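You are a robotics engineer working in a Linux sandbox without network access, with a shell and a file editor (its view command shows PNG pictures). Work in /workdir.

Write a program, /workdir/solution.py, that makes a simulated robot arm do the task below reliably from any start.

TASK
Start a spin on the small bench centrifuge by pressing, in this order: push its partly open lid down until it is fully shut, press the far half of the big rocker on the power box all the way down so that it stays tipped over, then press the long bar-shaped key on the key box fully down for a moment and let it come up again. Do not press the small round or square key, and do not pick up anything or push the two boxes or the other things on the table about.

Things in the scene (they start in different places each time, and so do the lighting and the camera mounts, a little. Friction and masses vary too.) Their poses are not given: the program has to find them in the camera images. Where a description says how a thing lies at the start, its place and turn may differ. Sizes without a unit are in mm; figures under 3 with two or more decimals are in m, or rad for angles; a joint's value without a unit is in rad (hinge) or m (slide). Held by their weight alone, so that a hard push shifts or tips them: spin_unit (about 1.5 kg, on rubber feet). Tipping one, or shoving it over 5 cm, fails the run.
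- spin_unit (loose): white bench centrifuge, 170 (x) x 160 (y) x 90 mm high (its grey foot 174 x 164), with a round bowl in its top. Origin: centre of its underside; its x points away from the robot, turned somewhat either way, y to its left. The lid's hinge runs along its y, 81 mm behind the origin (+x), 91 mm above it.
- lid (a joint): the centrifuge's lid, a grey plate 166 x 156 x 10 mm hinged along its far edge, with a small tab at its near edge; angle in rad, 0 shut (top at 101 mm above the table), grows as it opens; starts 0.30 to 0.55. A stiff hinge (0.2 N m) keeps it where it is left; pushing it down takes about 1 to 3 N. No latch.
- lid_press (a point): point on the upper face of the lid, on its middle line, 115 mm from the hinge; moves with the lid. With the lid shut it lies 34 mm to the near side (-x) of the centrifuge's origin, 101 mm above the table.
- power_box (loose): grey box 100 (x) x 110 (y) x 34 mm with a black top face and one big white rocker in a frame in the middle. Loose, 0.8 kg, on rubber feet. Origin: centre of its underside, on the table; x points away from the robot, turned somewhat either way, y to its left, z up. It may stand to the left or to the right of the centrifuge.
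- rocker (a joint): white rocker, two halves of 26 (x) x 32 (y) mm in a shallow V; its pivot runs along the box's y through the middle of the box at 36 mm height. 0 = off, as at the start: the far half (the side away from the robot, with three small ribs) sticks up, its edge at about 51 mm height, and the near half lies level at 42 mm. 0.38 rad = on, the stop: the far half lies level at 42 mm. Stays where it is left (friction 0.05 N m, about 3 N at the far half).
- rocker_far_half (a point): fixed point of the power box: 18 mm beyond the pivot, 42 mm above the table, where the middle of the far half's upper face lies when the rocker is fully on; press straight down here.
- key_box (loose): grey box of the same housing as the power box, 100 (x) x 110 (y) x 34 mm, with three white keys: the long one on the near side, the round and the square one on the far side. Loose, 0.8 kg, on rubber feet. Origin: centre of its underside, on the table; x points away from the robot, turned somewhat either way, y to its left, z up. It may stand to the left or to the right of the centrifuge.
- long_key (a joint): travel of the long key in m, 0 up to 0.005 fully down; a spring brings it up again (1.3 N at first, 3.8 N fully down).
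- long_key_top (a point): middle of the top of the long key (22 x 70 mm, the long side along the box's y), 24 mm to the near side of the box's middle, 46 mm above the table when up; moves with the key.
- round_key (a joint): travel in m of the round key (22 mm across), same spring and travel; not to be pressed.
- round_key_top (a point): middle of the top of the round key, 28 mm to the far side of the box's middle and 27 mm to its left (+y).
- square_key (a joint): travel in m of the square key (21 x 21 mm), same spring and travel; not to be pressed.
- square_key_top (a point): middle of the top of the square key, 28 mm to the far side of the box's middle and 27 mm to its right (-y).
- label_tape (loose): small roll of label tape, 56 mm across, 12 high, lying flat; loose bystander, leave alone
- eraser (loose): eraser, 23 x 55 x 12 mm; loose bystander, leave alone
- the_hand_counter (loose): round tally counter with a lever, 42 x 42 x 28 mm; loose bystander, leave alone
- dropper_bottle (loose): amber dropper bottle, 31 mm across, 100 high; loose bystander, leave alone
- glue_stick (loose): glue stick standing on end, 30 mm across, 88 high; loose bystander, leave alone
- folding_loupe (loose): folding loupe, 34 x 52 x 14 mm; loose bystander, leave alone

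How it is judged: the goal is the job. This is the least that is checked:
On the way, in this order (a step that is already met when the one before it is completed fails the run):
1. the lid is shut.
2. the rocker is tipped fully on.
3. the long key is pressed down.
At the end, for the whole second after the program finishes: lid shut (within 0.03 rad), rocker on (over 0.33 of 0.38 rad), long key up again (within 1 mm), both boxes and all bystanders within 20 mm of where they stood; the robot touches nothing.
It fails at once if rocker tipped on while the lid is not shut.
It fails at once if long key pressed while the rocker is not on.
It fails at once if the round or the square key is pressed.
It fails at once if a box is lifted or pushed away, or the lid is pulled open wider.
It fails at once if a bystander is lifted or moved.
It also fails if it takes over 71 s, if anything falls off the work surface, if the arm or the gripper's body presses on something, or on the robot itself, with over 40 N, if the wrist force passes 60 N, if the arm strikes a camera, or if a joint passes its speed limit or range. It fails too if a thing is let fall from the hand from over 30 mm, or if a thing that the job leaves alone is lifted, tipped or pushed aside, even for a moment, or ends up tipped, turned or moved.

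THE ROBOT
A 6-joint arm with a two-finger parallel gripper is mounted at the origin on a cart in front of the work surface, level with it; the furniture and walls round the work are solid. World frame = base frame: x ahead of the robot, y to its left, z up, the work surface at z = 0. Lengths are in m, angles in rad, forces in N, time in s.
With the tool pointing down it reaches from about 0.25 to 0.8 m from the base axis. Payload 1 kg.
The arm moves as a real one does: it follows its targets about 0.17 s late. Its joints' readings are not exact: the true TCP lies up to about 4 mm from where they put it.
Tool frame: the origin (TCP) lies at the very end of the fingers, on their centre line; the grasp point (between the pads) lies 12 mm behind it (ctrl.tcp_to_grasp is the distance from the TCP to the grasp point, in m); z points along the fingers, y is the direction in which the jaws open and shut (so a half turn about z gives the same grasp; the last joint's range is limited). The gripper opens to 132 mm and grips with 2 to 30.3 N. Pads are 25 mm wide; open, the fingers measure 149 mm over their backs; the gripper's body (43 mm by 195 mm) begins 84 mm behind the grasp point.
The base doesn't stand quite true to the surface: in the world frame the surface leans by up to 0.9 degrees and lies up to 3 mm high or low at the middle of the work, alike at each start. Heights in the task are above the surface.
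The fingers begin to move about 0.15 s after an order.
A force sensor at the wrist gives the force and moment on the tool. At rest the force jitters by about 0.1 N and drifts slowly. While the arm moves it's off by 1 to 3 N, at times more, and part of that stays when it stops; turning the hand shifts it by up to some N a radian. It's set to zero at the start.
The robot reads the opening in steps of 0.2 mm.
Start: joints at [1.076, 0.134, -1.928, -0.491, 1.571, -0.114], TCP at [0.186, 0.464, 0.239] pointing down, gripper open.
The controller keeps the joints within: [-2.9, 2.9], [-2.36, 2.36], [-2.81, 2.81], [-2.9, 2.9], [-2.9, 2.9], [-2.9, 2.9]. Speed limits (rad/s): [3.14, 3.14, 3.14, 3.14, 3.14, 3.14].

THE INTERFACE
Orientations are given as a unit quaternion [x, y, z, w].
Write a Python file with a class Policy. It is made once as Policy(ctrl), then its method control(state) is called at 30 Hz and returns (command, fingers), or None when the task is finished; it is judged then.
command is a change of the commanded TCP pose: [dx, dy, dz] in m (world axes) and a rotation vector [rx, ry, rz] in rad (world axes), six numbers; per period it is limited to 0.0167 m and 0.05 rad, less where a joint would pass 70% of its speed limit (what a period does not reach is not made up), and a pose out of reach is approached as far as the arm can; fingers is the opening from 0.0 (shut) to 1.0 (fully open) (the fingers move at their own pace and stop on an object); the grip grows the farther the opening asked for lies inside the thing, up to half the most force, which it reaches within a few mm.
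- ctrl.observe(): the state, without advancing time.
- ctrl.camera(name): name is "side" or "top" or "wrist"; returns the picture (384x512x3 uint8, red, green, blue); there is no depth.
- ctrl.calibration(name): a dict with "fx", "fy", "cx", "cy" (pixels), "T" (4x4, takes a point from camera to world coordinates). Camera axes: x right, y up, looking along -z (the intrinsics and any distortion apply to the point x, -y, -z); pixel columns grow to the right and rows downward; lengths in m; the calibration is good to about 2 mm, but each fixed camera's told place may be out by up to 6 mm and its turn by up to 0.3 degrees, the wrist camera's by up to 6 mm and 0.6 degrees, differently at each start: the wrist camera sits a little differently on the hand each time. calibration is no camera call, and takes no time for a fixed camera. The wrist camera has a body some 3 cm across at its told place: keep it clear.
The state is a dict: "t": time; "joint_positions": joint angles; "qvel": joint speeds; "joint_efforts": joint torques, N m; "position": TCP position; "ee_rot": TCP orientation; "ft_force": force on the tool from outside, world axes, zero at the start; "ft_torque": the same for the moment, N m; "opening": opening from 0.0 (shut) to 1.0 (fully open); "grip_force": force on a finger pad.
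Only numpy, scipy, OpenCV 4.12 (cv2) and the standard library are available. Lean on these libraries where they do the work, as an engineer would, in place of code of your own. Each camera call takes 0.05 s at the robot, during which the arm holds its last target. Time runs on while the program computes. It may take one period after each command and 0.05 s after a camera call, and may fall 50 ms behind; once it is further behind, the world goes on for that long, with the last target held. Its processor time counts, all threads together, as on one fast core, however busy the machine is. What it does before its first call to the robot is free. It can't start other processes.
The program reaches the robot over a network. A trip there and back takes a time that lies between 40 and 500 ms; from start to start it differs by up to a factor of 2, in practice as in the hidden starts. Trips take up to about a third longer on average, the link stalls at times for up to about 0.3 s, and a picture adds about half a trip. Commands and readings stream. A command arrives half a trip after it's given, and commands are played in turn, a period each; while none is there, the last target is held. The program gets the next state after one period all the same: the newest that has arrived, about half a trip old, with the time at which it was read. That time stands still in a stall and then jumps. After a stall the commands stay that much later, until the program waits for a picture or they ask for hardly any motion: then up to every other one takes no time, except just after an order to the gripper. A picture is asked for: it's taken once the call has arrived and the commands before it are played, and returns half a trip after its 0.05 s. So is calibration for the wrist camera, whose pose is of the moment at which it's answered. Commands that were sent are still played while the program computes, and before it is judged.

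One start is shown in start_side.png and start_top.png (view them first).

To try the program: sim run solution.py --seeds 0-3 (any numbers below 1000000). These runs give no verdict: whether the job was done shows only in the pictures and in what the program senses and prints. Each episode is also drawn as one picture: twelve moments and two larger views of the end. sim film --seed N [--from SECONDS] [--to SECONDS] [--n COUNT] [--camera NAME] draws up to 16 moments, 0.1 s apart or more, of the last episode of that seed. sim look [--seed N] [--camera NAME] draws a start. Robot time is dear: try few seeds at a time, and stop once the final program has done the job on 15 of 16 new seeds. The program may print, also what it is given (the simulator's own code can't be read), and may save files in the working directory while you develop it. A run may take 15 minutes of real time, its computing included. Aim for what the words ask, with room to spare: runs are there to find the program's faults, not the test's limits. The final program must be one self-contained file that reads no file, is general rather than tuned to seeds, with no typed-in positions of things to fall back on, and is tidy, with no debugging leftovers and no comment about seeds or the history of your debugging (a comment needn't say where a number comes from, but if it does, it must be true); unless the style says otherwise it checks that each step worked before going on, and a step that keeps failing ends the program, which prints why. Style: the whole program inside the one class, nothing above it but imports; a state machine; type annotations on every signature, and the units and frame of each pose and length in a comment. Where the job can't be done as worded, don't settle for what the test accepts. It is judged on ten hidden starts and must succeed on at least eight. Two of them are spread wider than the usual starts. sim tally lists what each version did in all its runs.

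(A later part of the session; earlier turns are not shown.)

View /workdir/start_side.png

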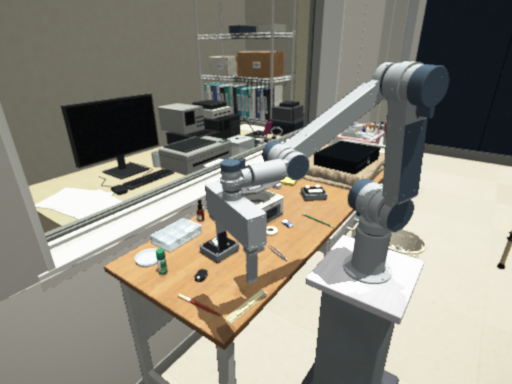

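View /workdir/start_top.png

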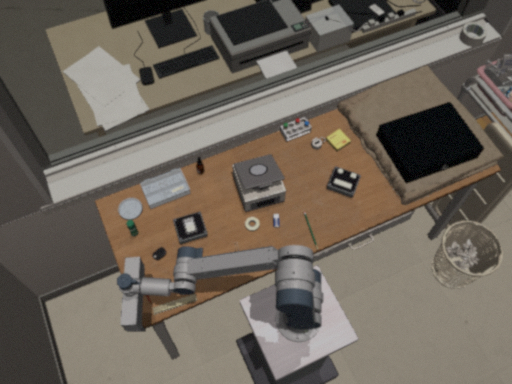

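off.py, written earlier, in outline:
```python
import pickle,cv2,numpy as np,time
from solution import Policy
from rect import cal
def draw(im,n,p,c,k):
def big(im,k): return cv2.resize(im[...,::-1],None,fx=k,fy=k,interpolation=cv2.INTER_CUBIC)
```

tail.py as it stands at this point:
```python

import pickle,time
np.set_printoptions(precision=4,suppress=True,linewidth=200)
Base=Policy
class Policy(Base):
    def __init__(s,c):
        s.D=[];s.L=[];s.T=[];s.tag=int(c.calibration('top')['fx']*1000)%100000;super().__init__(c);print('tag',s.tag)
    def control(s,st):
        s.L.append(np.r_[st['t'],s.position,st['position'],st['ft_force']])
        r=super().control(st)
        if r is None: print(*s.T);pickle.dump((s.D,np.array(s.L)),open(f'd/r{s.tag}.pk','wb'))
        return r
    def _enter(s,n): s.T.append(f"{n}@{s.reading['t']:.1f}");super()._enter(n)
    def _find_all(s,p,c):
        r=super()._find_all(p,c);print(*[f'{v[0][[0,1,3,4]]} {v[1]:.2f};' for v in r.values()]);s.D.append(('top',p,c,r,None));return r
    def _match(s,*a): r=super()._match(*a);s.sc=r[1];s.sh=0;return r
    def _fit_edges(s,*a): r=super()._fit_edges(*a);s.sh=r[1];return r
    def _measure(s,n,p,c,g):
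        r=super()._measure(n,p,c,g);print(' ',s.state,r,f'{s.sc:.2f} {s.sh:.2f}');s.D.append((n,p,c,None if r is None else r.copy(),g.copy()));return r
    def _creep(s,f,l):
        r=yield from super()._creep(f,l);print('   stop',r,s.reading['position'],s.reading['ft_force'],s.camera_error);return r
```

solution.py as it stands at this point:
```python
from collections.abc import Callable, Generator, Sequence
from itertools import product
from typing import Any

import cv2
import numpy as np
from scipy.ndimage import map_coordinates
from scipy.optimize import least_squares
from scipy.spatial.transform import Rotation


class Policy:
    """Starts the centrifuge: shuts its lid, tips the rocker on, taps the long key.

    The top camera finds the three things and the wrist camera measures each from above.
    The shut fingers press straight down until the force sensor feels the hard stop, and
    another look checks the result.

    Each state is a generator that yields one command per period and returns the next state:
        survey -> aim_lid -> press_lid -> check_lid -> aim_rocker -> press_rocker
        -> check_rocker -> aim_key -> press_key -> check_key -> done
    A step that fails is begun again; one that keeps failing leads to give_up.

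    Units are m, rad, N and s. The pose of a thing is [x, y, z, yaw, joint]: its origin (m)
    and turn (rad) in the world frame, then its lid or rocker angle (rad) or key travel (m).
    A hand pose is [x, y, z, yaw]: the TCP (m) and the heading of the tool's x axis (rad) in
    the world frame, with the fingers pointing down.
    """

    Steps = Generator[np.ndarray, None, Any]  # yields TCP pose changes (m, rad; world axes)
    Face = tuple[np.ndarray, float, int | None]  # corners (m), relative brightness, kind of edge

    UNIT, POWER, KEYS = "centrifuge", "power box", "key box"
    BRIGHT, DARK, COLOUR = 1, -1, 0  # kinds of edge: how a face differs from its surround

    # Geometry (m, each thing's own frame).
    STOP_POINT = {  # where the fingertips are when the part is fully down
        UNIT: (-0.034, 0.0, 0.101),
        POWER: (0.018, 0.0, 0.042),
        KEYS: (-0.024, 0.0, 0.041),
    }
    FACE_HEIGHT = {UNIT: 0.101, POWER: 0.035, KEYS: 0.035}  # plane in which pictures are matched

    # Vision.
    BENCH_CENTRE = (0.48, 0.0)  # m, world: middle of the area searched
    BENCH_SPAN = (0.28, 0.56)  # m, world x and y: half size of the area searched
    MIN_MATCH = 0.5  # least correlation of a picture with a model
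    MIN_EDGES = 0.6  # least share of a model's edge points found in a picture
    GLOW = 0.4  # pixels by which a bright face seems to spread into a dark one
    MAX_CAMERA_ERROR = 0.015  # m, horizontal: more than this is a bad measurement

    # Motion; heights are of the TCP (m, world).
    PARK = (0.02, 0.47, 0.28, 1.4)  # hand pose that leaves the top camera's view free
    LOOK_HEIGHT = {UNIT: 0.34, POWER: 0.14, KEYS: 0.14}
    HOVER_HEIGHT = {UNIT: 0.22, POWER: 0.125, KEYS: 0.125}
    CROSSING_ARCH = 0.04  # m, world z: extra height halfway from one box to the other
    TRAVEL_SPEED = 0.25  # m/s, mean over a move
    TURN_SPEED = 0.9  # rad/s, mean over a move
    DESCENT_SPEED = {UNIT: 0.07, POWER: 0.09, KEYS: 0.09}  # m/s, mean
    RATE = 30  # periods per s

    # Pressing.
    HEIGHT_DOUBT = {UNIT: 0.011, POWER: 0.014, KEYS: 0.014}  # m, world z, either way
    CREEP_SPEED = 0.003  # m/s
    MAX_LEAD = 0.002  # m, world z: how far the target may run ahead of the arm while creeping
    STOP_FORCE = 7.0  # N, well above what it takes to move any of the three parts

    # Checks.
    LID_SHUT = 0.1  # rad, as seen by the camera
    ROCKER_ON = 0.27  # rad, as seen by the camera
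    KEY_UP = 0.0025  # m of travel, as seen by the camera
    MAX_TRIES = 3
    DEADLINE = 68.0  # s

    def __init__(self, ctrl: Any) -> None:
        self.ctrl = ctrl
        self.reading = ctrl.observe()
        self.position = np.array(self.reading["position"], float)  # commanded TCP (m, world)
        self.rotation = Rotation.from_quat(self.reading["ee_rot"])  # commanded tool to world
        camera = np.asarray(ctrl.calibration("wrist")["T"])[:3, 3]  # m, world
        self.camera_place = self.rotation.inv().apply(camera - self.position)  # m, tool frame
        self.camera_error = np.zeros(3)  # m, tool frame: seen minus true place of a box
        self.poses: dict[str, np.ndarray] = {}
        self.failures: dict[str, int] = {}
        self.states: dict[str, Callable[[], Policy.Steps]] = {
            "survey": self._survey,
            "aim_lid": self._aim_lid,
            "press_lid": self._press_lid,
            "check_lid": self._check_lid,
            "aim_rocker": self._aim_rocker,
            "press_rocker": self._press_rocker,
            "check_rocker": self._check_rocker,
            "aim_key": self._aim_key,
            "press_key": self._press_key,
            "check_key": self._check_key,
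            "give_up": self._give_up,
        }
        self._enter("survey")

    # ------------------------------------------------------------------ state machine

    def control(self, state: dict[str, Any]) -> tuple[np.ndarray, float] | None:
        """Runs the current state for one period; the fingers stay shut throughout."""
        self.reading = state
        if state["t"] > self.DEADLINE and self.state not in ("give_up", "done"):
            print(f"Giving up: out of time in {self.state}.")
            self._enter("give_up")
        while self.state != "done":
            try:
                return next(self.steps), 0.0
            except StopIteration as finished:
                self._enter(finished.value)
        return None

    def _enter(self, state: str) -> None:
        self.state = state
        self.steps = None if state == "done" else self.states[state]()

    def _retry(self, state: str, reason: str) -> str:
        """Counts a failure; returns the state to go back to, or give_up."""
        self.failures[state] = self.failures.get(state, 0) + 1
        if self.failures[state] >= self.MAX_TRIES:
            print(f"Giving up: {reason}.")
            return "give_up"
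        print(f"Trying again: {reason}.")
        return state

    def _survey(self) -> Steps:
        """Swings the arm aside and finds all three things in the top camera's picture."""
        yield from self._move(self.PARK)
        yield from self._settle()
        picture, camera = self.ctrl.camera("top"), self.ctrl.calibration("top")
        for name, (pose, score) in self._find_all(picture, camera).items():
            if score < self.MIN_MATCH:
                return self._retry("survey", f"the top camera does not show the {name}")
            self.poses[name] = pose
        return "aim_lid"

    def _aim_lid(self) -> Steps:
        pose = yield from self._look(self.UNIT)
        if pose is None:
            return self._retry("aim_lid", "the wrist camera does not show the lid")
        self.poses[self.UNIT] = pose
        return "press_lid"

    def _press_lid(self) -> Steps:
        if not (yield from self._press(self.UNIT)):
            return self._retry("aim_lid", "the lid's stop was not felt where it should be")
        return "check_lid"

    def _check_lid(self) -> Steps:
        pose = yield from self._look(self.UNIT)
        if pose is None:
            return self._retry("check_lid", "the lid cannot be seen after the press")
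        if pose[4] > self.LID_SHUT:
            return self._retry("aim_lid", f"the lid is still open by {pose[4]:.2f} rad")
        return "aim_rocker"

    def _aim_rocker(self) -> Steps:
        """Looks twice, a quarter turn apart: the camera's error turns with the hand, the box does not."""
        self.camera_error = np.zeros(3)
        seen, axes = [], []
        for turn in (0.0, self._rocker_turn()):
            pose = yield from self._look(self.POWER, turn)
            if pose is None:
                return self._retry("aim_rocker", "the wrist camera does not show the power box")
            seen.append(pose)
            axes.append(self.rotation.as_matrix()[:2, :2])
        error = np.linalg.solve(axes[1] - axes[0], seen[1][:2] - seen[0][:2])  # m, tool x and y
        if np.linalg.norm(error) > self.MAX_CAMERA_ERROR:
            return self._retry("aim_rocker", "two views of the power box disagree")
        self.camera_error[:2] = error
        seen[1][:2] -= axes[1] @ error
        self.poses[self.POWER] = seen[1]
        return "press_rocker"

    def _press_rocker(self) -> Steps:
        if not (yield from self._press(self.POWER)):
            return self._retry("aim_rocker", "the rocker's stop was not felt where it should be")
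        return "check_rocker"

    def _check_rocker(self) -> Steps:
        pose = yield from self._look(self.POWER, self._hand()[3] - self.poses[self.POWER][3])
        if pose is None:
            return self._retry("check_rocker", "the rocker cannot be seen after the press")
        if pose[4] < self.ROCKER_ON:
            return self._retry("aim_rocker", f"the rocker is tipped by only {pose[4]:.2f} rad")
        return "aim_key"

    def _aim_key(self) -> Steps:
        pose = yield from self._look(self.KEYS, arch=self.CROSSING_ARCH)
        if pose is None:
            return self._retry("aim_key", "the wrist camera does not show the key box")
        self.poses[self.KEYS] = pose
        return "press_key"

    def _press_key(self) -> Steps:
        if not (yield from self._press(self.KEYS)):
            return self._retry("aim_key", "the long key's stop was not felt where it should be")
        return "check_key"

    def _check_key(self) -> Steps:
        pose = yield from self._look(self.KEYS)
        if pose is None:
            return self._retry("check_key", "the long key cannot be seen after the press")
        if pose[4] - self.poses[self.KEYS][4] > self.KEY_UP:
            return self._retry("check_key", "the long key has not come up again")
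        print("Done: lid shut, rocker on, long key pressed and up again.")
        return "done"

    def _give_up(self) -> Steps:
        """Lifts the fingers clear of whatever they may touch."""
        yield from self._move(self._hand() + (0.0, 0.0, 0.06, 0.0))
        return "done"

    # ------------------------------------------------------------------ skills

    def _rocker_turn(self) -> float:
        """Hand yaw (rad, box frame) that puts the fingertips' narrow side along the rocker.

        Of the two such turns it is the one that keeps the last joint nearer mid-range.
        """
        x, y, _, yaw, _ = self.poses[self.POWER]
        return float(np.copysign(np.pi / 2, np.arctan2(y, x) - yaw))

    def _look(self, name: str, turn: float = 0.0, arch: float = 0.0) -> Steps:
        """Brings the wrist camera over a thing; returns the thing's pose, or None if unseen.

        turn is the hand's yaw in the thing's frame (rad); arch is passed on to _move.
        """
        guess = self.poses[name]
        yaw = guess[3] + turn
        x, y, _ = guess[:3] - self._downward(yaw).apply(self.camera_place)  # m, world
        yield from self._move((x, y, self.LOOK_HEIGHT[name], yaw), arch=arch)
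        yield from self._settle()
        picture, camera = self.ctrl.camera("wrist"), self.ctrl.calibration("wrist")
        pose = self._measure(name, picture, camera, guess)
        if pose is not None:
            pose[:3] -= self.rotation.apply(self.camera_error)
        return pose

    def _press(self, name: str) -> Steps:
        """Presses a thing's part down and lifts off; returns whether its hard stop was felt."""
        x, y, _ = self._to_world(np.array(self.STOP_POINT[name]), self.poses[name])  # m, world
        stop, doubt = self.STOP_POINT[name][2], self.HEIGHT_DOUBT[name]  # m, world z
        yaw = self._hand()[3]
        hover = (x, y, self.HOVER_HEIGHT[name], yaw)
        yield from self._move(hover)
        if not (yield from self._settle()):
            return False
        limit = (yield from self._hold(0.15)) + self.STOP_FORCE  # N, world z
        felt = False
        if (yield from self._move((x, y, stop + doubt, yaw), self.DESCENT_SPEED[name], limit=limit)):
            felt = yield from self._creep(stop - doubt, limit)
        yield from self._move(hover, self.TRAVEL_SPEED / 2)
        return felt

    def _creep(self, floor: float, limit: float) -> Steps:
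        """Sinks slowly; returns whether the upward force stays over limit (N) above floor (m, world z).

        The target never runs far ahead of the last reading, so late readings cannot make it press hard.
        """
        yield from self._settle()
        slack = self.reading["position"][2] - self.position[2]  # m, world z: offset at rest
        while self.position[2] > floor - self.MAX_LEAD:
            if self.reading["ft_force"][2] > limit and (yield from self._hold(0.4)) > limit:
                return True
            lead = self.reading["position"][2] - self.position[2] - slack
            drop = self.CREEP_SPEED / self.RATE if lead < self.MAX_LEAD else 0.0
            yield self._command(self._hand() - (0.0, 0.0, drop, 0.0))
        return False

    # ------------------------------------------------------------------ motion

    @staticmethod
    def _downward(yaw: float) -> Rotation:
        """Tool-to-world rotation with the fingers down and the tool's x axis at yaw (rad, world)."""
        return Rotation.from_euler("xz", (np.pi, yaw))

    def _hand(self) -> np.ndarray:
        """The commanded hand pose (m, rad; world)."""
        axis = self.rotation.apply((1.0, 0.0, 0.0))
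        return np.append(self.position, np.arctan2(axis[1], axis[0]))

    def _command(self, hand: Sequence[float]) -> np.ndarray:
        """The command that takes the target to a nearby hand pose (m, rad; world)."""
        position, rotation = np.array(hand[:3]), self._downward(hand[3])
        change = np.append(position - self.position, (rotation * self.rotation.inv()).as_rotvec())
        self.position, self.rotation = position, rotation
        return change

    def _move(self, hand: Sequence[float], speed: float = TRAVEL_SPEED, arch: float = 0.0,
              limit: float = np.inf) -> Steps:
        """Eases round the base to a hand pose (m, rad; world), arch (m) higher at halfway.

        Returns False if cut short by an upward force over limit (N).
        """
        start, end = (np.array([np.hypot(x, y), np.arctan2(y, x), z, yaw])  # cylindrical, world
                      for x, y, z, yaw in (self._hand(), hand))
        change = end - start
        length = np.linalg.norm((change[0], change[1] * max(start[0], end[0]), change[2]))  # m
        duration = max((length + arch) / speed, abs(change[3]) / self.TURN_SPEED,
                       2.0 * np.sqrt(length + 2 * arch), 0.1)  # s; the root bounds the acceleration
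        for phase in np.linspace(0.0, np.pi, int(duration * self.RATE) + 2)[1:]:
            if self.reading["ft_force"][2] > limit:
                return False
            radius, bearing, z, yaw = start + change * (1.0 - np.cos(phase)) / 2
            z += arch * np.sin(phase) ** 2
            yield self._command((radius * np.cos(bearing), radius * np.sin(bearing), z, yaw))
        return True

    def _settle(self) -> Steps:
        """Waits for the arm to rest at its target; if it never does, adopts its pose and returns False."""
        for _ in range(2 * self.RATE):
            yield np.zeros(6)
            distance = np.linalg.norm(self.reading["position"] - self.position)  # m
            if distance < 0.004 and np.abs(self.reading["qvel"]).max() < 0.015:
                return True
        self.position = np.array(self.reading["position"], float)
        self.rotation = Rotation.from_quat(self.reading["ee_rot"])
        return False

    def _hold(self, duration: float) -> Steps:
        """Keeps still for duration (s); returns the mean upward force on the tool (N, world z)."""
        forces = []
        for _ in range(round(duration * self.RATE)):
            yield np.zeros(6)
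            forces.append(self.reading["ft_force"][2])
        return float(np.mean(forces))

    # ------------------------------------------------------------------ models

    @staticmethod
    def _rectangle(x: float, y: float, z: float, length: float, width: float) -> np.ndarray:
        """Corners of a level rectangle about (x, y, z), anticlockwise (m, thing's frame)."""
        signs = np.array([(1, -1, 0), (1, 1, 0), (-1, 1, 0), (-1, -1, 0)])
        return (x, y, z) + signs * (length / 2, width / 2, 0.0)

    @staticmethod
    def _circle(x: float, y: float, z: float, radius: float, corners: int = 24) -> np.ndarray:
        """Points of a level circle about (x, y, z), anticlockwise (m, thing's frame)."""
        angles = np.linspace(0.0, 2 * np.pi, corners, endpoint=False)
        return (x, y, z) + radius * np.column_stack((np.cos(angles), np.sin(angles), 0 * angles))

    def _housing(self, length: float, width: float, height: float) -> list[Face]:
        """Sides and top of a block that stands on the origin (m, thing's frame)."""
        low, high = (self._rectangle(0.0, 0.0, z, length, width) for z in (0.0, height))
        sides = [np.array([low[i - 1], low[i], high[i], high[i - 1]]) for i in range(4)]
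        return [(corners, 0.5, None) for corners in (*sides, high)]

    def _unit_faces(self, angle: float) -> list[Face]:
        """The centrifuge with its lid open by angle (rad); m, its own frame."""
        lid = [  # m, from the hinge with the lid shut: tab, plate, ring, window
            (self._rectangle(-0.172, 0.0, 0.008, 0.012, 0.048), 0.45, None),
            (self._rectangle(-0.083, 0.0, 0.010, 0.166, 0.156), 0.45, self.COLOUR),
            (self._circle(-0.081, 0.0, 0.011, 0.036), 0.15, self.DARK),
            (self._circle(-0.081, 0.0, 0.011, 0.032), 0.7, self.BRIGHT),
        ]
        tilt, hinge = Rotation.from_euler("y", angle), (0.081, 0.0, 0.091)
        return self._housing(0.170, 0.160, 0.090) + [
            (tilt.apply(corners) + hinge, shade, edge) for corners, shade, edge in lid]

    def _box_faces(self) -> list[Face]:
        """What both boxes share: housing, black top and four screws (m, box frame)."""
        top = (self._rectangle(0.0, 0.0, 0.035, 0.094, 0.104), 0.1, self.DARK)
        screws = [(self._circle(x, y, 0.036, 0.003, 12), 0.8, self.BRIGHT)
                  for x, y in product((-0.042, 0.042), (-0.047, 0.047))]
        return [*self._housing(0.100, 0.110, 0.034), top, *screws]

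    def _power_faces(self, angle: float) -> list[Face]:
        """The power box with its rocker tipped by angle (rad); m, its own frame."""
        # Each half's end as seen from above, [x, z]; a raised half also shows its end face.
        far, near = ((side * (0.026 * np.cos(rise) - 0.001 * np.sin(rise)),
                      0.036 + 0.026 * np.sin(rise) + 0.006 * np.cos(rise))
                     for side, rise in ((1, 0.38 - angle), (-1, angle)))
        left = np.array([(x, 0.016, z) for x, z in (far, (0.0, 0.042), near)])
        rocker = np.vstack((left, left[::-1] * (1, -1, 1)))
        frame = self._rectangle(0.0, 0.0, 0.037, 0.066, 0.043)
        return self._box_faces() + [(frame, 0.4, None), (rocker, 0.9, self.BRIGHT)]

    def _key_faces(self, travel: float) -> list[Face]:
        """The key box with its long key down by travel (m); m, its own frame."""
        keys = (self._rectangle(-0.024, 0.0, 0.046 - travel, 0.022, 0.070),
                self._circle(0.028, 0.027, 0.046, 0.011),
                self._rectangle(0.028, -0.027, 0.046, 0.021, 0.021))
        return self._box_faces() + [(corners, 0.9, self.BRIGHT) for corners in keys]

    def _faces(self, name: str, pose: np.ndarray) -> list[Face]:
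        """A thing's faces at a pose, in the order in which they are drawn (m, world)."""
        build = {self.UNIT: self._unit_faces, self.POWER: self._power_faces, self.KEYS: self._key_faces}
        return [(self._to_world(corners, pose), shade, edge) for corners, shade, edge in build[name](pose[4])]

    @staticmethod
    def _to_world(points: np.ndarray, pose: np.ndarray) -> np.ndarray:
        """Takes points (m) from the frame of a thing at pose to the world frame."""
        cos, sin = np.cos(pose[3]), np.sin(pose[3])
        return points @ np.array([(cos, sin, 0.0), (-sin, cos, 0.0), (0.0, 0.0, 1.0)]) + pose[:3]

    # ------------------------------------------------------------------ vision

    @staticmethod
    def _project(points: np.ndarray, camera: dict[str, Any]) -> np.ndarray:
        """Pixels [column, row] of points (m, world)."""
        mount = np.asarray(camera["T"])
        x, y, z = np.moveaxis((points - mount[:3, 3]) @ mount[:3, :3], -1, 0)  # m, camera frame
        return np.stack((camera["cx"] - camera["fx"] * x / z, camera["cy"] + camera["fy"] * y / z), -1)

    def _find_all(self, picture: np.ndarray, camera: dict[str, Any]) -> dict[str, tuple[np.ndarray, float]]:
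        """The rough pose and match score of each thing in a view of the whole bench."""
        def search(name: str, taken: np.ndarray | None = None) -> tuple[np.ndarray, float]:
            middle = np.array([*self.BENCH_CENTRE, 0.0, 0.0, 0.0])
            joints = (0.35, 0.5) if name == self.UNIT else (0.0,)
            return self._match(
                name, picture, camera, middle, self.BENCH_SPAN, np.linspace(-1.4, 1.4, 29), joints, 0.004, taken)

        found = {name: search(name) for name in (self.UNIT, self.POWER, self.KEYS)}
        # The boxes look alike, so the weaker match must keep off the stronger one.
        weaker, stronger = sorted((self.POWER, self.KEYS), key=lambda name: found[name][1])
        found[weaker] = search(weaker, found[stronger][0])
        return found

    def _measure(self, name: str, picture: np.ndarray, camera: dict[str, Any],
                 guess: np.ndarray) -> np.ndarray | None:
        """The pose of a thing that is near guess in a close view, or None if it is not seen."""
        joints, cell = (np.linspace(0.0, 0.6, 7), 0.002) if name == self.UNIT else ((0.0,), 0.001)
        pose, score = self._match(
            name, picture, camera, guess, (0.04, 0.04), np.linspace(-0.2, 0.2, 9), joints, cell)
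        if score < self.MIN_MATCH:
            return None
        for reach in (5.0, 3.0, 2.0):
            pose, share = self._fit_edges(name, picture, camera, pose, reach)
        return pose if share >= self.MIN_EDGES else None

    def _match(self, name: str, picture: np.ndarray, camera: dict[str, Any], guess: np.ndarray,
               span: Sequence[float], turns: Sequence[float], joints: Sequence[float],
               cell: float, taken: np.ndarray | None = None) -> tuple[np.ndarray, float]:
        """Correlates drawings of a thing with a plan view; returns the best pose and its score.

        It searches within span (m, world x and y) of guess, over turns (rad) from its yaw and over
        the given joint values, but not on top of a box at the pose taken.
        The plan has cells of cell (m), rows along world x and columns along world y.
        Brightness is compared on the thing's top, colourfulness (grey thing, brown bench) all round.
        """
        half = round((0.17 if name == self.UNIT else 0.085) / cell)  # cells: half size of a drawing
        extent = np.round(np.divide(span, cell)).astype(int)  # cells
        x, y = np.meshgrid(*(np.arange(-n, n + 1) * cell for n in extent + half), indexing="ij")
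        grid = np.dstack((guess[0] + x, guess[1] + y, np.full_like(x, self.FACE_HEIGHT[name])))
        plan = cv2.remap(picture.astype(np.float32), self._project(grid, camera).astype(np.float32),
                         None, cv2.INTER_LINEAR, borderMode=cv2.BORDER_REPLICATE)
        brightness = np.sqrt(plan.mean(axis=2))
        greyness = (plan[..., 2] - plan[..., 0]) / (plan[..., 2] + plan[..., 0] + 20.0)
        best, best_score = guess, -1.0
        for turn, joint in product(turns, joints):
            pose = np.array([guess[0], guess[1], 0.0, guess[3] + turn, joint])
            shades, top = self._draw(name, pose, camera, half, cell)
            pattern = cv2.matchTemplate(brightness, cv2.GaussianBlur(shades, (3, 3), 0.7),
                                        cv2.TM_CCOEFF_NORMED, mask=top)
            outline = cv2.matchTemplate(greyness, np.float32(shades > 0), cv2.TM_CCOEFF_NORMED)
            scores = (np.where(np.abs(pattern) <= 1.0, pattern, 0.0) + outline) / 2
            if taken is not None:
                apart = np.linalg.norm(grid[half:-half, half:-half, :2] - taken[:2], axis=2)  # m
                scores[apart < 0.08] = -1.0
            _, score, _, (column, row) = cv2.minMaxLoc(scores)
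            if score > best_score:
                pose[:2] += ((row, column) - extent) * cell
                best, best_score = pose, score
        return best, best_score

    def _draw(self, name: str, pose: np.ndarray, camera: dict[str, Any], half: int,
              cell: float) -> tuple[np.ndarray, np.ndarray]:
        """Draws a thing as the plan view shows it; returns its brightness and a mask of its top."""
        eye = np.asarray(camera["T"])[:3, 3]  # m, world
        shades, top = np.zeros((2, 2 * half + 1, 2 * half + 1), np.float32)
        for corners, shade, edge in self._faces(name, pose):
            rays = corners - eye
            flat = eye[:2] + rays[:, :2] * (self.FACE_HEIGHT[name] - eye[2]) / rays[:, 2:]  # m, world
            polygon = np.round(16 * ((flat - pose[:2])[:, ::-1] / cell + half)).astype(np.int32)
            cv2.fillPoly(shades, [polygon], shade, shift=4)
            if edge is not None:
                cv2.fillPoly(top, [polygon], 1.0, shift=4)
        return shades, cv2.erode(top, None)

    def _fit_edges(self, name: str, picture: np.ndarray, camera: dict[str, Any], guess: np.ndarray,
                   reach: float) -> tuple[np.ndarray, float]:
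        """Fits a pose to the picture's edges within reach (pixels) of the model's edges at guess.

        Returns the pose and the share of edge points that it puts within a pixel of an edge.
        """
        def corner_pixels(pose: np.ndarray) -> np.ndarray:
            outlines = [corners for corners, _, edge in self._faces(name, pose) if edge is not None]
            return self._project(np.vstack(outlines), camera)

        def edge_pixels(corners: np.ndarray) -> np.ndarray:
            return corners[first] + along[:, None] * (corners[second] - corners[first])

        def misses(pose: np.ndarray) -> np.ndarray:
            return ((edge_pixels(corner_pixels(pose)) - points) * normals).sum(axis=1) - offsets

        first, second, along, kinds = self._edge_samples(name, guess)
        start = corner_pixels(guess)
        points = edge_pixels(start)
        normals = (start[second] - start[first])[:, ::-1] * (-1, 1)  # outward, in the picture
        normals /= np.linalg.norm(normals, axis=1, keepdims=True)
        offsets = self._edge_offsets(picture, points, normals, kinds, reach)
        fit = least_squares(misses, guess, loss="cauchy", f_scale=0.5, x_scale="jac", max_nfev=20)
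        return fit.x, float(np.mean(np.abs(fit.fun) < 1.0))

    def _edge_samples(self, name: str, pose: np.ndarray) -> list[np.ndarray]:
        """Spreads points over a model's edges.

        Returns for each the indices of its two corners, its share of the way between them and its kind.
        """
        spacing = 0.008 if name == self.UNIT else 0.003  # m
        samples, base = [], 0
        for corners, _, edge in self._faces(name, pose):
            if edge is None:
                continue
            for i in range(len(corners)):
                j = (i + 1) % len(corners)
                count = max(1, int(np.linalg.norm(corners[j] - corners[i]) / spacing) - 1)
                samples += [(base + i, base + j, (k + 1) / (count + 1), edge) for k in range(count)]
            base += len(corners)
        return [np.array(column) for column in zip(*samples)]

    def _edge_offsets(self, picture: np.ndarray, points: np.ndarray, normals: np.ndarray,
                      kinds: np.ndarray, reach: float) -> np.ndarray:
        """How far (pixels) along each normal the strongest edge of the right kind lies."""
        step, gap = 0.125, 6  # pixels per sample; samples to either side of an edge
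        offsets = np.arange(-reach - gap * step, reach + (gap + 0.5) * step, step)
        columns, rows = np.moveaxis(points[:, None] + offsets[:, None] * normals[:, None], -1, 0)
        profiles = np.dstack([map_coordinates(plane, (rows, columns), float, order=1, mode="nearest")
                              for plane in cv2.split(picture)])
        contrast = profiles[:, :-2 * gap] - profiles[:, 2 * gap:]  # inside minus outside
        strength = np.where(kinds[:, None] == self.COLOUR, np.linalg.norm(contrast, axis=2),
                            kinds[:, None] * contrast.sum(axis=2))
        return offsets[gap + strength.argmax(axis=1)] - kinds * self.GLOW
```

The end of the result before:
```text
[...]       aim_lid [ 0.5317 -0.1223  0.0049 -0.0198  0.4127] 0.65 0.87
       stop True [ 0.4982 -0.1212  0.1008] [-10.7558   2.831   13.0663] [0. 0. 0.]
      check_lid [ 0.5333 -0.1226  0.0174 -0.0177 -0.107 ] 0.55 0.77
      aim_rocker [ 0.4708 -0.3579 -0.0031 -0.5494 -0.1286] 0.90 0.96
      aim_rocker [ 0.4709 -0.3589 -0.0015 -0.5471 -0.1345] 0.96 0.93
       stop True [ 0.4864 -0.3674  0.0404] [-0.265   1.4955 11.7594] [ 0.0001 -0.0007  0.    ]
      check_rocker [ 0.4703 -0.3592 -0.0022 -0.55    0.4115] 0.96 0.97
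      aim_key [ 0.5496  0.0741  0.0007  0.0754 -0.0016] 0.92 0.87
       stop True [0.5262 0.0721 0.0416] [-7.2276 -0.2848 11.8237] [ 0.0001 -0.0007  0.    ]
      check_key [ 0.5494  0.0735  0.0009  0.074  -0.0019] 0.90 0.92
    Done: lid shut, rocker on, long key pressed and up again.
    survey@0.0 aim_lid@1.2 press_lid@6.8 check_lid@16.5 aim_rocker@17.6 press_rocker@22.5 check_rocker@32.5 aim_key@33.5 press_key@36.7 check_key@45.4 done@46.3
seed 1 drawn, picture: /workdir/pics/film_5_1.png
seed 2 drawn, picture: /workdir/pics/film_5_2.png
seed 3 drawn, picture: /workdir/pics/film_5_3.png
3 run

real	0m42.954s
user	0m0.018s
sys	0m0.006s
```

```bash
cd /workdir; sed -i "s/int(c.calibration('top')\['fx'\]\*1000)/int(abs(c.calibration('top')['T'][0,3])*1e6)/" tail.py; cat > off2.py <<'E'
from off import *
import glob,sys
os=[]
for f in sys.argv[2:]:
    D,L=pickle.load(open(f,'rb'));print(f)
    for n,im,c,r,g in D[1:]:
        if n[0] not in sys.argv[1]: continue
        p=P._measure(n,im,c,g);o=big(im,3)
        if p is not None: print(' ',n,p,round(P._fit_edges(n,im,c,p,2)[1],2));draw(o,n,p,c,3)
        else: print(n,None)
        os.append(o[50:650,450:1050])
while len(os)%3: os.append(os[0]*0)
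cv2.imwrite('m.png',np.vstack([np.hstack(os[i:i+3]) for i in range(0,len(os),3)]))
E
python3 off2.py cpk d/r23027.pk
```

View /workdir/m.png

View /workdir/pics/film_5_2.png

```text
d/r23027.pk
  centrifuge [ 0.5275 -0.1627  0.0052  0.3635  0.4734] 0.8
  centrifuge [ 0.5281 -0.1631  0.0002  0.3603  0.0068] 0.75
  power box [  0.4284  -0.4741  -0.0057  -0.141  -10.0151] 0.85
  power box [ 0.4356 -0.4773 -0.0048 -0.1412  0.6444] 0.94
  power box [ 0.4354 -0.477  -0.0048 -0.1402  0.4521] 1.0
  key box [ 0.3831  0.2495 -0.0028  0.4041  0.    ] 0.92
  key box [ 0.3829  0.2491 -0.0027  0.4036 -0.0018] 0.96
```

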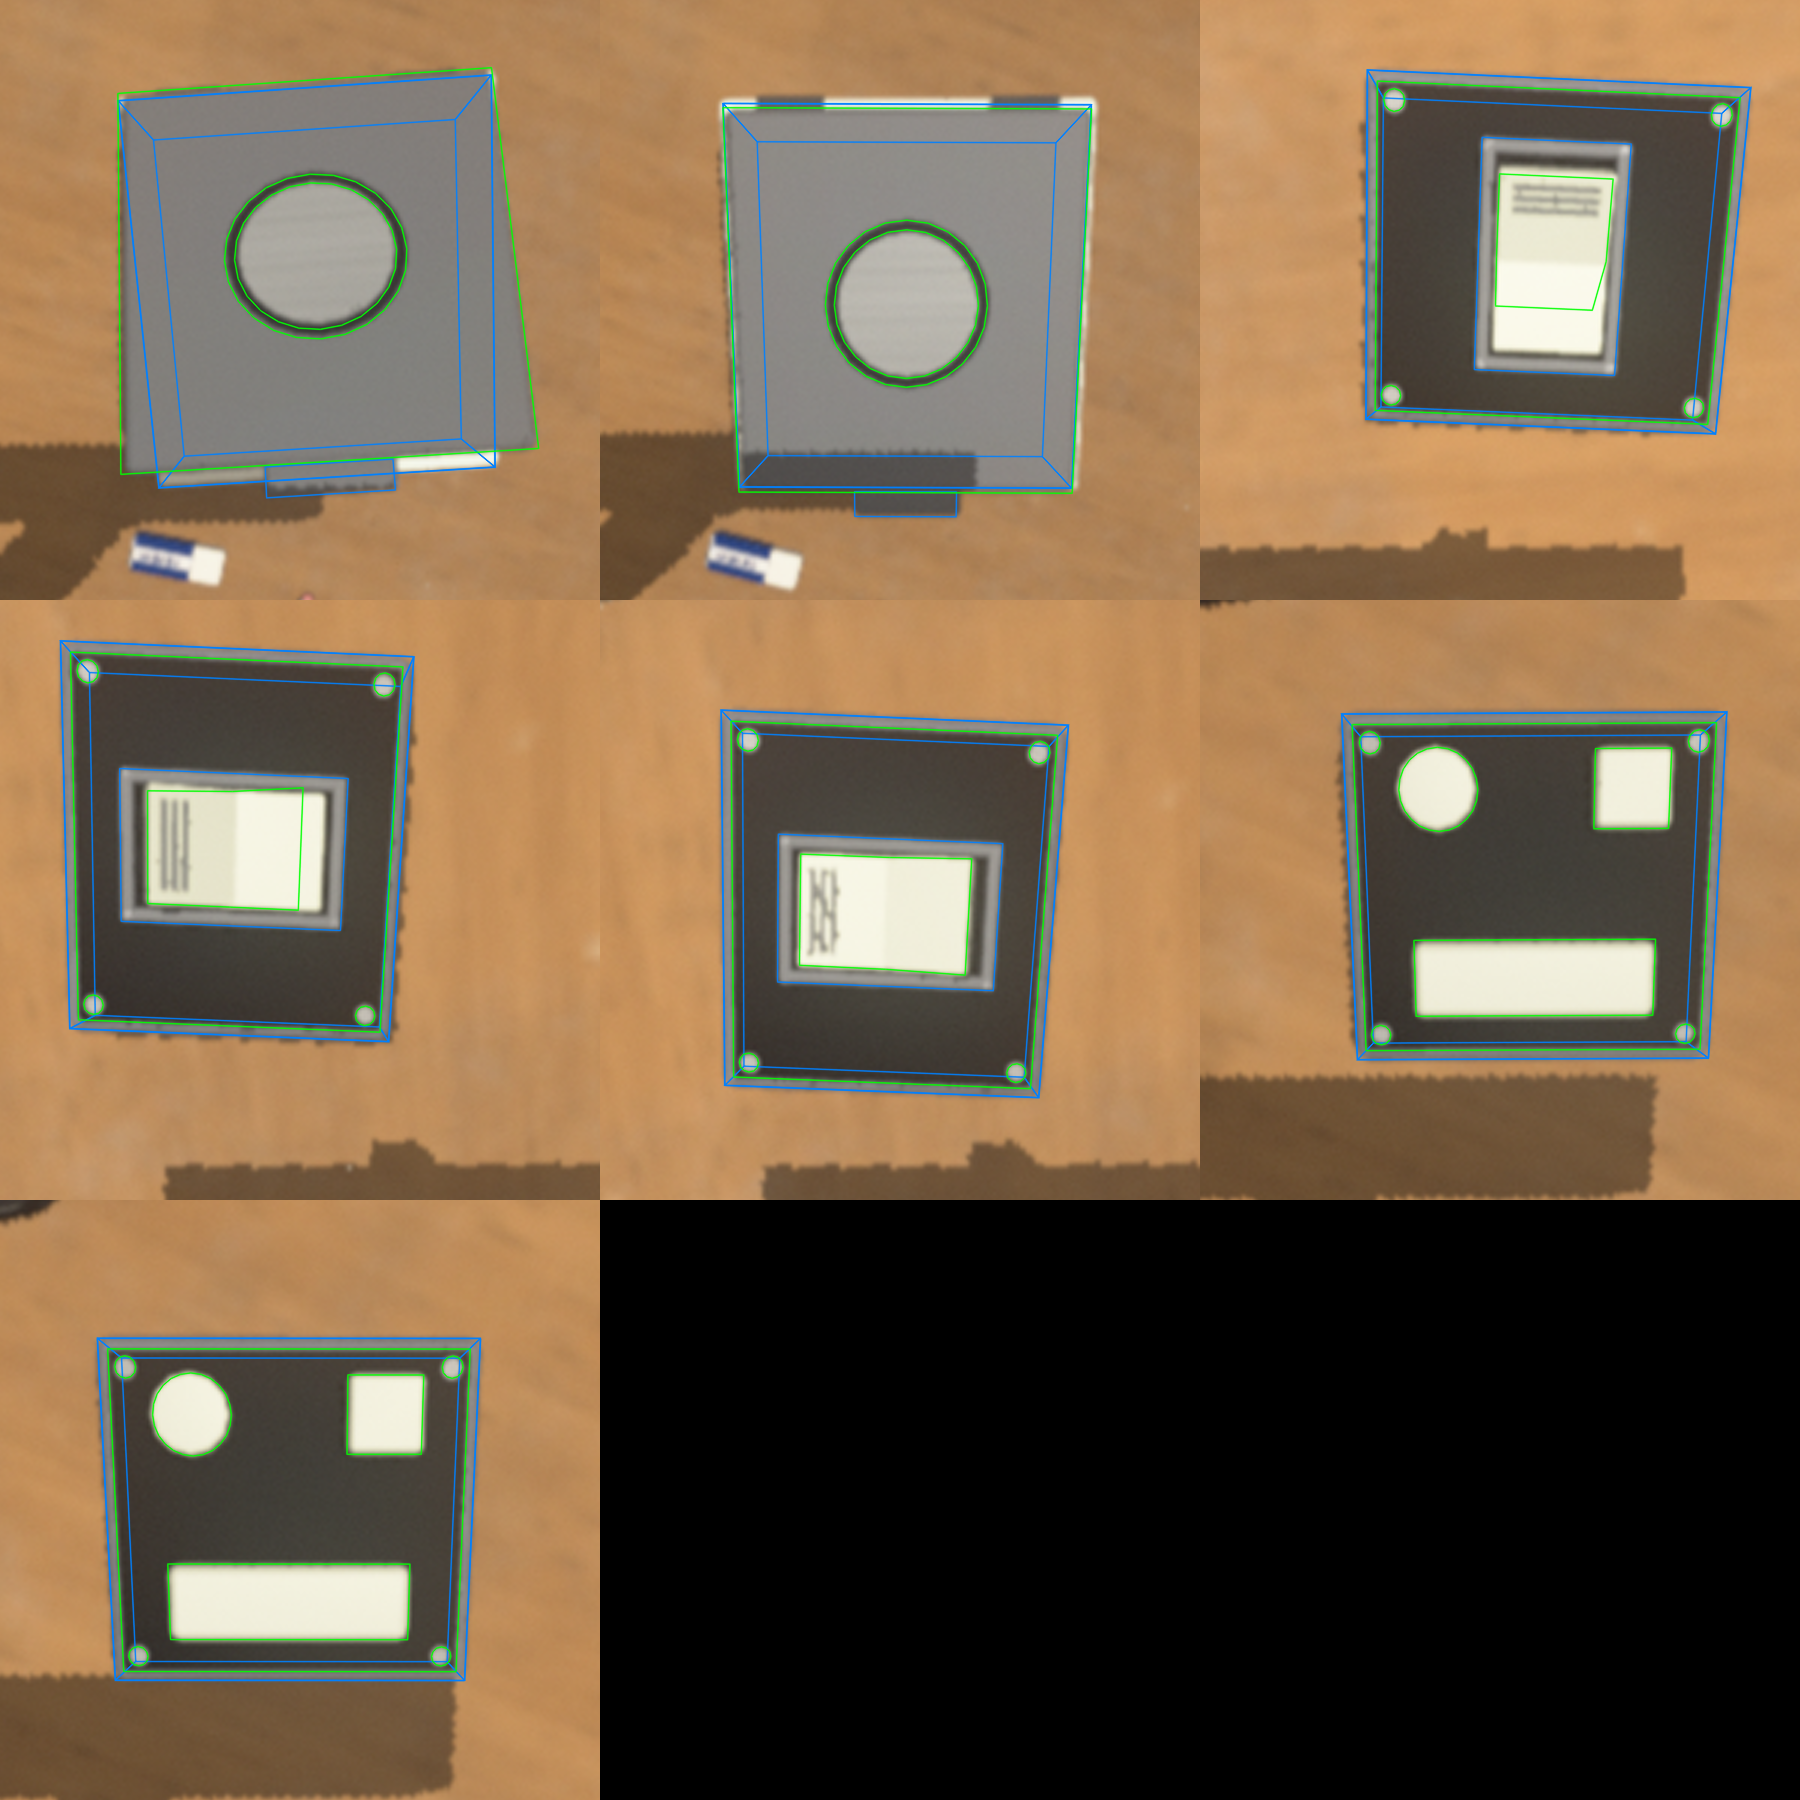

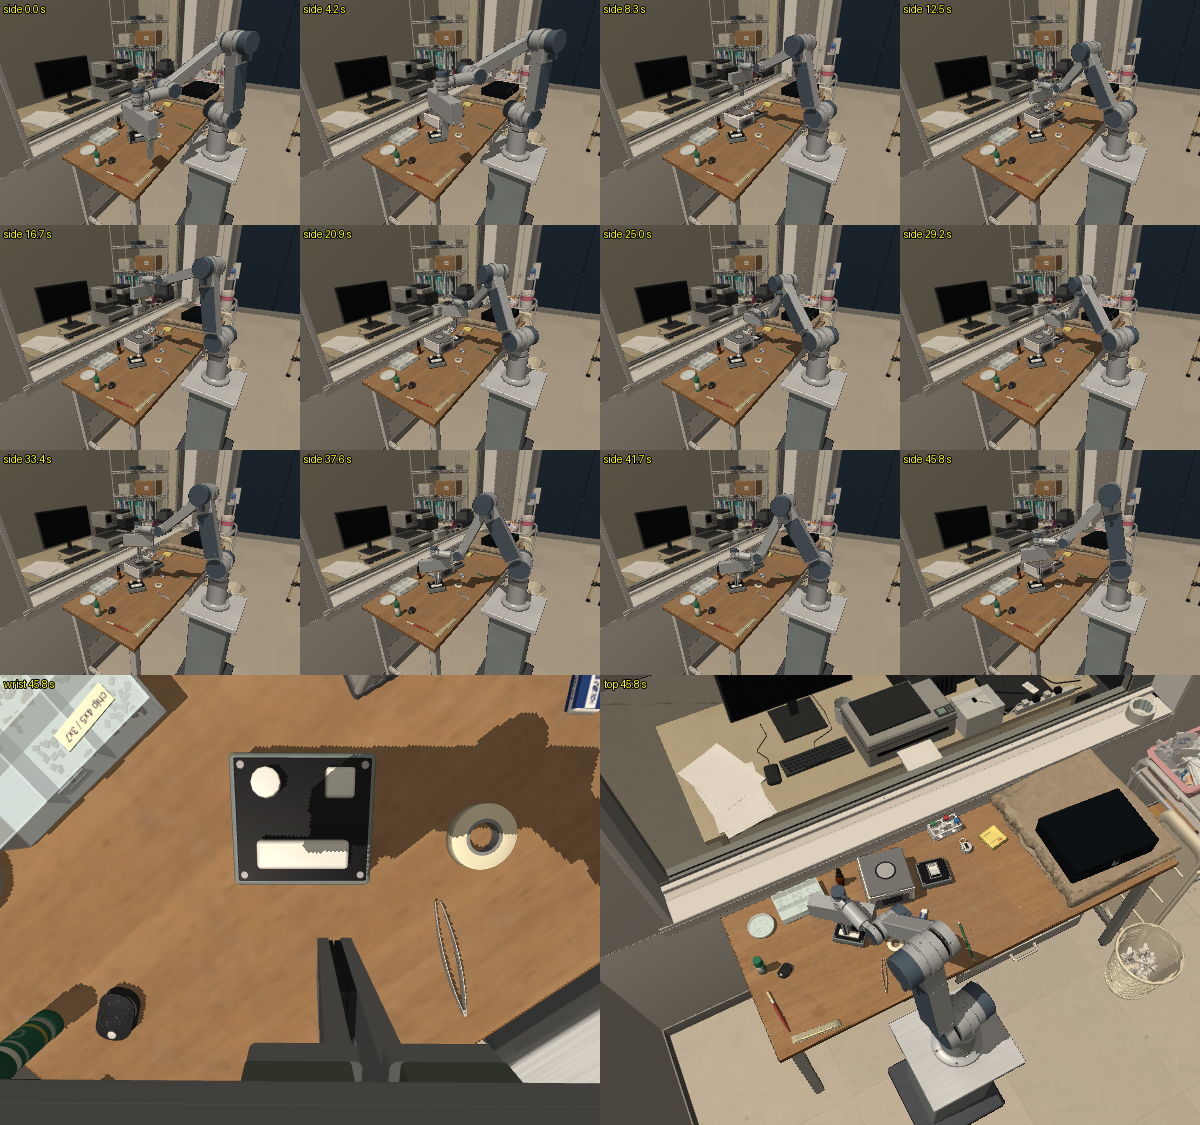

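```bash
cd /workdir; python3 - <<'E'
s=open('solution.py').read()
def rep(a,b):
    global s
    assert s.count(a)==1,a
    s=s.replace(a,b)
rep('''        for reach in (5.0, 3.0, 2.0):
            pose, share = self._fit_edges(name, picture, camera, pose, reach)
        return''','''        fits = []
        for joint in (0.0, 0.19, 0.38) if name == self.POWER else (pose[4],):
            fit = np.append(pose[:4], joint)
            for reach in (3.0, 2.0, 2.0):
                fit, share = self._fit_edges(name, picture, camera, fit, reach)
            fits.append((fit, share))
        pose, share = max(fits, key=lambda candidate: candidate[1])
        return''')
rep("- 0.001 * np.sin(rise)","- 0.003 * np.sin(rise)")
rep('''        offsets = self._edge_offsets(picture, points, normals, kinds, reach)
        fit = least_squares(misses, guess, loss="cauchy", f_scale=0.5, x_scale="jac", max_nfev=20)
        return fit.x, float(np.mean(np.abs(fit.fun) < 1.0))''','''        offsets, found = self._edge_offsets(picture, points, normals, kinds, reach)
        free = (-np.inf, np.inf)
        bounds = np.transpose((free, free, (-self.HEIGHT_DOUBT, self.HEIGHT_DOUBT), free, self.JOINT_BOUNDS[name]))
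        fit = least_squares(misses, guess, bounds=bounds, loss="cauchy", f_scale=0.5, x_scale="jac", max_nfev=15)
        return fit.x, float(np.mean(found & (np.abs(fit.fun) < 1.0)))''')
rep("return ((edge_pixels(corner_pixels(pose)) - points) * normals).sum(axis=1) - offsets","return found * (((edge_pixels(corner_pixels(pose)) - points) * normals).sum(axis=1) - offsets)")
rep('''reach: float) -> np.ndarray:
        """How far (pixels) along each normal the strongest edge of the right kind lies."""''','''reach: float) -> tuple[np.ndarray, np.ndarray]:
        """How far (pixels) along each normal the strongest edge of its kind lies, and whether it is distinct."""''')
a=s.index("        contrast = profiles")
s=s[:a]+'''        levels = np.where(kinds[:, None] == self.GREY, 200.0 * self._greyness(profiles),
                          kinds[:, None] * profiles.mean(axis=2))
        contrast = levels[:, :-2 * gap] - levels[:, 2 * gap:]  # inside minus outside
        return offsets[gap + contrast.argmax(axis=1)] - kinds * self.GLOW, contrast.max(axis=1) > self.MIN_CONTRAST
'''
s=s.replace("COLOUR","GREY")
rep("(plan[..., 2] - plan[..., 0]) / (plan[..., 2] + plan[..., 0] + 20.0)","self._greyness(plan)")
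rep('''    def _find_all(''','''    @staticmethod
    def _greyness(colours: np.ndarray) -> np.ndarray:
        """Near 0 on grey things and negative on the brown bench, in light and shadow alike."""
        red, blue = colours[..., 0], colours[..., 2]
        return (blue - red) / (blue + red + 20.0)

    def _find_all(''')
rep("colourfulness (grey thing, brown bench) all round","greyness all round")
rep("    GLOW =","    MIN_CONTRAST = 6.0  # least step across an edge, in grey levels\n    GLOW =")
rep("MIN_MATCH = 0.5","MIN_MATCH = 0.4")
rep('''
    # Vision.
''','''    JOINT_BOUNDS = {UNIT: (-0.1, 0.7), POWER: (-0.08, 0.46), KEYS: (-0.01, 0.01)}  # rad, rad, m: for fitting

    # Vision.
''')
rep("{UNIT: 0.011, POWER: 0.014, KEYS: 0.014}  # m, world z, either way","0.011  # m, world z: how far a thing may lie above or below its nominal height")
rep("self.HEIGHT_DOUBT[name]","self.HEIGHT_DOUBT")
rep("68.0","67.5")
open('solution.py','w').write(s)
E
python3 off2.py cpk d/r23027.pk; cat solution.py tail.py > dev.py; time sim run dev.py --seeds 3-6
```

```text
d/r23027.pk
  centrifuge [ 0.5279 -0.1632  0.0011  0.3636  0.4794] 0.7
  centrifuge [ 0.5304 -0.163   0.011   0.366  -0.0123] 0.72
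  power box [ 0.4284 -0.4741 -0.0057 -0.1408  0.0061] 1.0
  power box [ 0.4356 -0.4772 -0.0048 -0.1406 -0.0447] 1.0
  power box [ 0.4354 -0.477  -0.0048 -0.14    0.3834] 1.0
  key box [ 0.3831  0.2495 -0.0028  0.4042 -0.0001] 0.92
  key box [ 0.3829  0.2491 -0.0027  0.4037 -0.0018] 0.95
seed 3: ran (46.64 s, 3.37 s of it while the program computed)
  peaks (forces smoothed over 0.04 s; joint_speed as a share of its limit): {'wrist_N': 18.58, 'joint_speed': 0.48}
  printed:
    tag 92452
    [ 0.524 -0.128 -0.1    0.5  ] 0.79; [ 0.468 -0.36  -0.6    0.   ] 0.93; [0.544 0.068 0.1   0.   ] 0.91;
      aim_lid [ 0.5318 -0.1224  0.0023 -0.0199  0.4235] 0.65 0.87
       stop True [ 0.4982 -0.1212  0.1008] [-11.3282   3.1197  14.0271] [0. 0. 0.]
      check_lid [ 0.5342 -0.1223  0.011  -0.0218  0.0066] 0.55 0.73
      aim_rocker [ 0.4708 -0.3579 -0.003  -0.5484 -0.0471] 0.91 0.97
      aim_rocker [ 0.4709 -0.3589 -0.0016 -0.5472 -0.0671] 0.96 0.91
       stop True [ 0.4864 -0.3674  0.0404] [ 1.3841  1.5261 10.7014] [ 0.0001 -0.0007  0.    ]
      check_rocker [ 0.4703 -0.3592 -0.0023 -0.5497  0.3435] 0.96 0.95
      aim_key [ 0.5496  0.0741  0.0006  0.0751 -0.0007] 0.92 0.87
       stop True [0.5262 0.0722 0.0415] [-8.6319 -0.434  13.4291] [ 0.0001 -0.0007  0.    ]
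      check_key [ 0.5495  0.0736  0.0008  0.0736 -0.003 ] 0.90 0.91
    Done: lid shut, rocker on, long key pressed and up again.
    survey@0.0 aim_lid@1.2 press_lid@6.8 check_lid@16.5 aim_rocker@17.7 press_rocker@22.5 check_rocker@32.1 aim_key@33.0 press_key@36.3 check_key@44.1 done@45.0
seed 4: ran (46.96 s, 3.39 s of it while the program computed)
  peaks (forces smoothed over 0.04 s; joint_speed as a share of its limit): {'wrist_N': 19.82, 'joint_speed': 0.5}
  printed:
    tag 91413
    [ 0.584 -0.148  0.     0.5  ] 0.69; [ 0.384 -0.244 -0.1    0.   ] 0.91; [ 0.408  0.164 -0.3    0.   ] 0.91;
      aim_lid [ 0.5994 -0.1462 -0.0044  0.0684  0.4747] 0.72 0.70
       stop True [ 0.5659 -0.148   0.102 ] [-9.1301  3.4628 11.1362] [0. 0. 0.]
      check_lid [ 0.6017 -0.1462  0.0085  0.0684 -0.0425] 0.66 0.75
      aim_rocker [ 0.4042 -0.2487 -0.011  -0.1113 -0.004 ] 0.89 0.98
      aim_rocker [ 0.4046 -0.2513 -0.0104 -0.1118 -0.0422] 0.90 1.00
       stop True [ 0.4213 -0.2517  0.0394] [-1.6994  4.8297 12.7648] [ 0.0009 -0.0016  0.    ]
      check_rocker [ 0.4039 -0.2511 -0.0107 -0.1104  0.3308] 0.90 1.00
      aim_key [ 0.428   0.1665 -0.0084 -0.3016  0.0011] 0.92 0.97
       stop True [0.4042 0.173  0.0398] [-8.5689 -1.2437 17.2954] [ 0.0009 -0.0016  0.    ]
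      check_key [ 0.4275  0.1664 -0.0081 -0.3011 -0.001 ] 0.94 0.98
    Done: lid shut, rocker on, long key pressed and up again.
    survey@0.0 aim_lid@1.2 press_lid@7.4 check_lid@16.7 aim_rocker@17.9 press_rocker@23.1 check_rocker@32.0 aim_key@33.0 press_key@35.7 check_key@44.4 done@45.3
seed 5: ran (45.52 s, 3.56 s of it while the program computed)
  peaks (forces smoothed over 0.04 s; joint_speed as a share of its limit): {'wrist_N': 21.75, 'joint_speed': 0.48}
  printed:
    tag 17401
    [ 0.5    0.024 -0.3    0.5  ] 0.79; [ 0.424  0.268 -0.1    0.   ] 0.91; [ 0.444 -0.28  -0.4    0.   ] 0.91;
      aim_lid [ 0.5093  0.0201 -0.0035 -0.2823  0.5293] 0.70 0.84
       stop True [0.4771 0.0302 0.1011] [-9.1186  0.5922 12.4946] [0. 0. 0.]
      check_lid [ 0.5118  0.02    0.0109 -0.2853 -0.0441] 0.60 0.77
      aim_rocker [ 0.4364  0.2681 -0.0055 -0.0617 -0.0237] 0.92 1.00
      aim_rocker [ 0.4341  0.2745 -0.0052 -0.0616 -0.0211] 0.92 0.97
       stop True [0.4502 0.2697 0.0424] [-3.8575 -3.7005 12.0083] [0.0045 0.0016 0.    ]
      check_rocker [ 0.4334  0.2746 -0.0056 -0.0602  0.3343] 0.90 0.98
      aim_key [ 0.4602 -0.2844 -0.0066 -0.3944  0.0005] 0.94 0.96
       stop True [ 0.435  -0.2715  0.0385] [-8.1596  6.5371 18.0984] [0.0045 0.0016 0.    ]
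      check_key [ 0.4604 -0.2843 -0.0066 -0.3927  0.0038] 0.93 0.90
    Trying again: the long key has not come up again.
      check_key [ 0.4605 -0.2843 -0.0071 -0.3932  0.0012] 0.93 0.95
    Done: lid shut, rocker on, long key pressed and up again.
    survey@0.0 aim_lid@1.2 press_lid@6.0 check_lid@15.6 aim_rocker@16.8 press_rocker@21.9 check_rocker@29.6 aim_key@30.6 press_key@33.5 check_key@42.5 check_key@43.4 done@43.9
seed 6: ran (48.08 s, 3.37 s of it while the program computed)
  peaks (forces smoothed over 0.04 s; joint_speed as a share of its limit): {'wrist_N': 21.05, 'joint_speed': 0.47}
  printed:
    tag 9634
    [ 0.604 -0.152 -0.1    0.5  ] 0.66; [0.392 0.232 0.3   0.   ] 0.92; [ 0.428 -0.284  0.2    0.   ] 0.89;
      aim_lid [ 0.5955 -0.1478  0.0047 -0.0688  0.5258] 0.76 0.80
       stop True [ 0.562  -0.145   0.1018] [-12.3911   2.8681  15.4575] [0. 0. 0.]
      check_lid [ 0.5985 -0.1478  0.011  -0.0696  0.0202] 0.76 0.73
      aim_rocker [ 0.3931  0.2331 -0.      0.3138  0.008 ] 0.97 1.00
      aim_rocker [ 0.394   0.2336 -0.0001  0.3148 -0.0168] 0.96 1.00
       stop True [0.412  0.2405 0.0413] [-3.9215 -2.3716 17.9454] [-0.0004  0.0006  0.    ]
      check_rocker [ 0.3923  0.2332 -0.0002  0.3147  0.3454] 0.95 1.00
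      aim_key [ 0.4295 -0.2875 -0.0019  0.2346 -0.0006] 0.95 0.95
       stop True [ 0.4071 -0.2918  0.038 ] [-7.1091  7.29   17.6403] [-0.0004  0.0006  0.    ]
      check_key [ 0.4295 -0.2873 -0.0018  0.2353 -0.0001] 0.96 0.97
    Done: lid shut, rocker on, long key pressed and up again.
    survey@0.0 aim_lid@1.3 press_lid@7.4 check_lid@17.0 aim_rocker@18.3 press_rocker@24.1 check_rocker@32.7 aim_key@33.7 press_key@36.6 check_key@45.6 done@46.5
seed 3 drawn, picture: /workdir/pics/film_9_3.png
seed 4 drawn, picture: /workdir/pics/film_9_4.png
seed 5 drawn, picture: /workdir/pics/film_9_5.png
seed 6 drawn, picture: /workdir/pics/film_9_6.png
4 run

real	0m52.496s
user	0m0.028s
sys	0m0.003s
```

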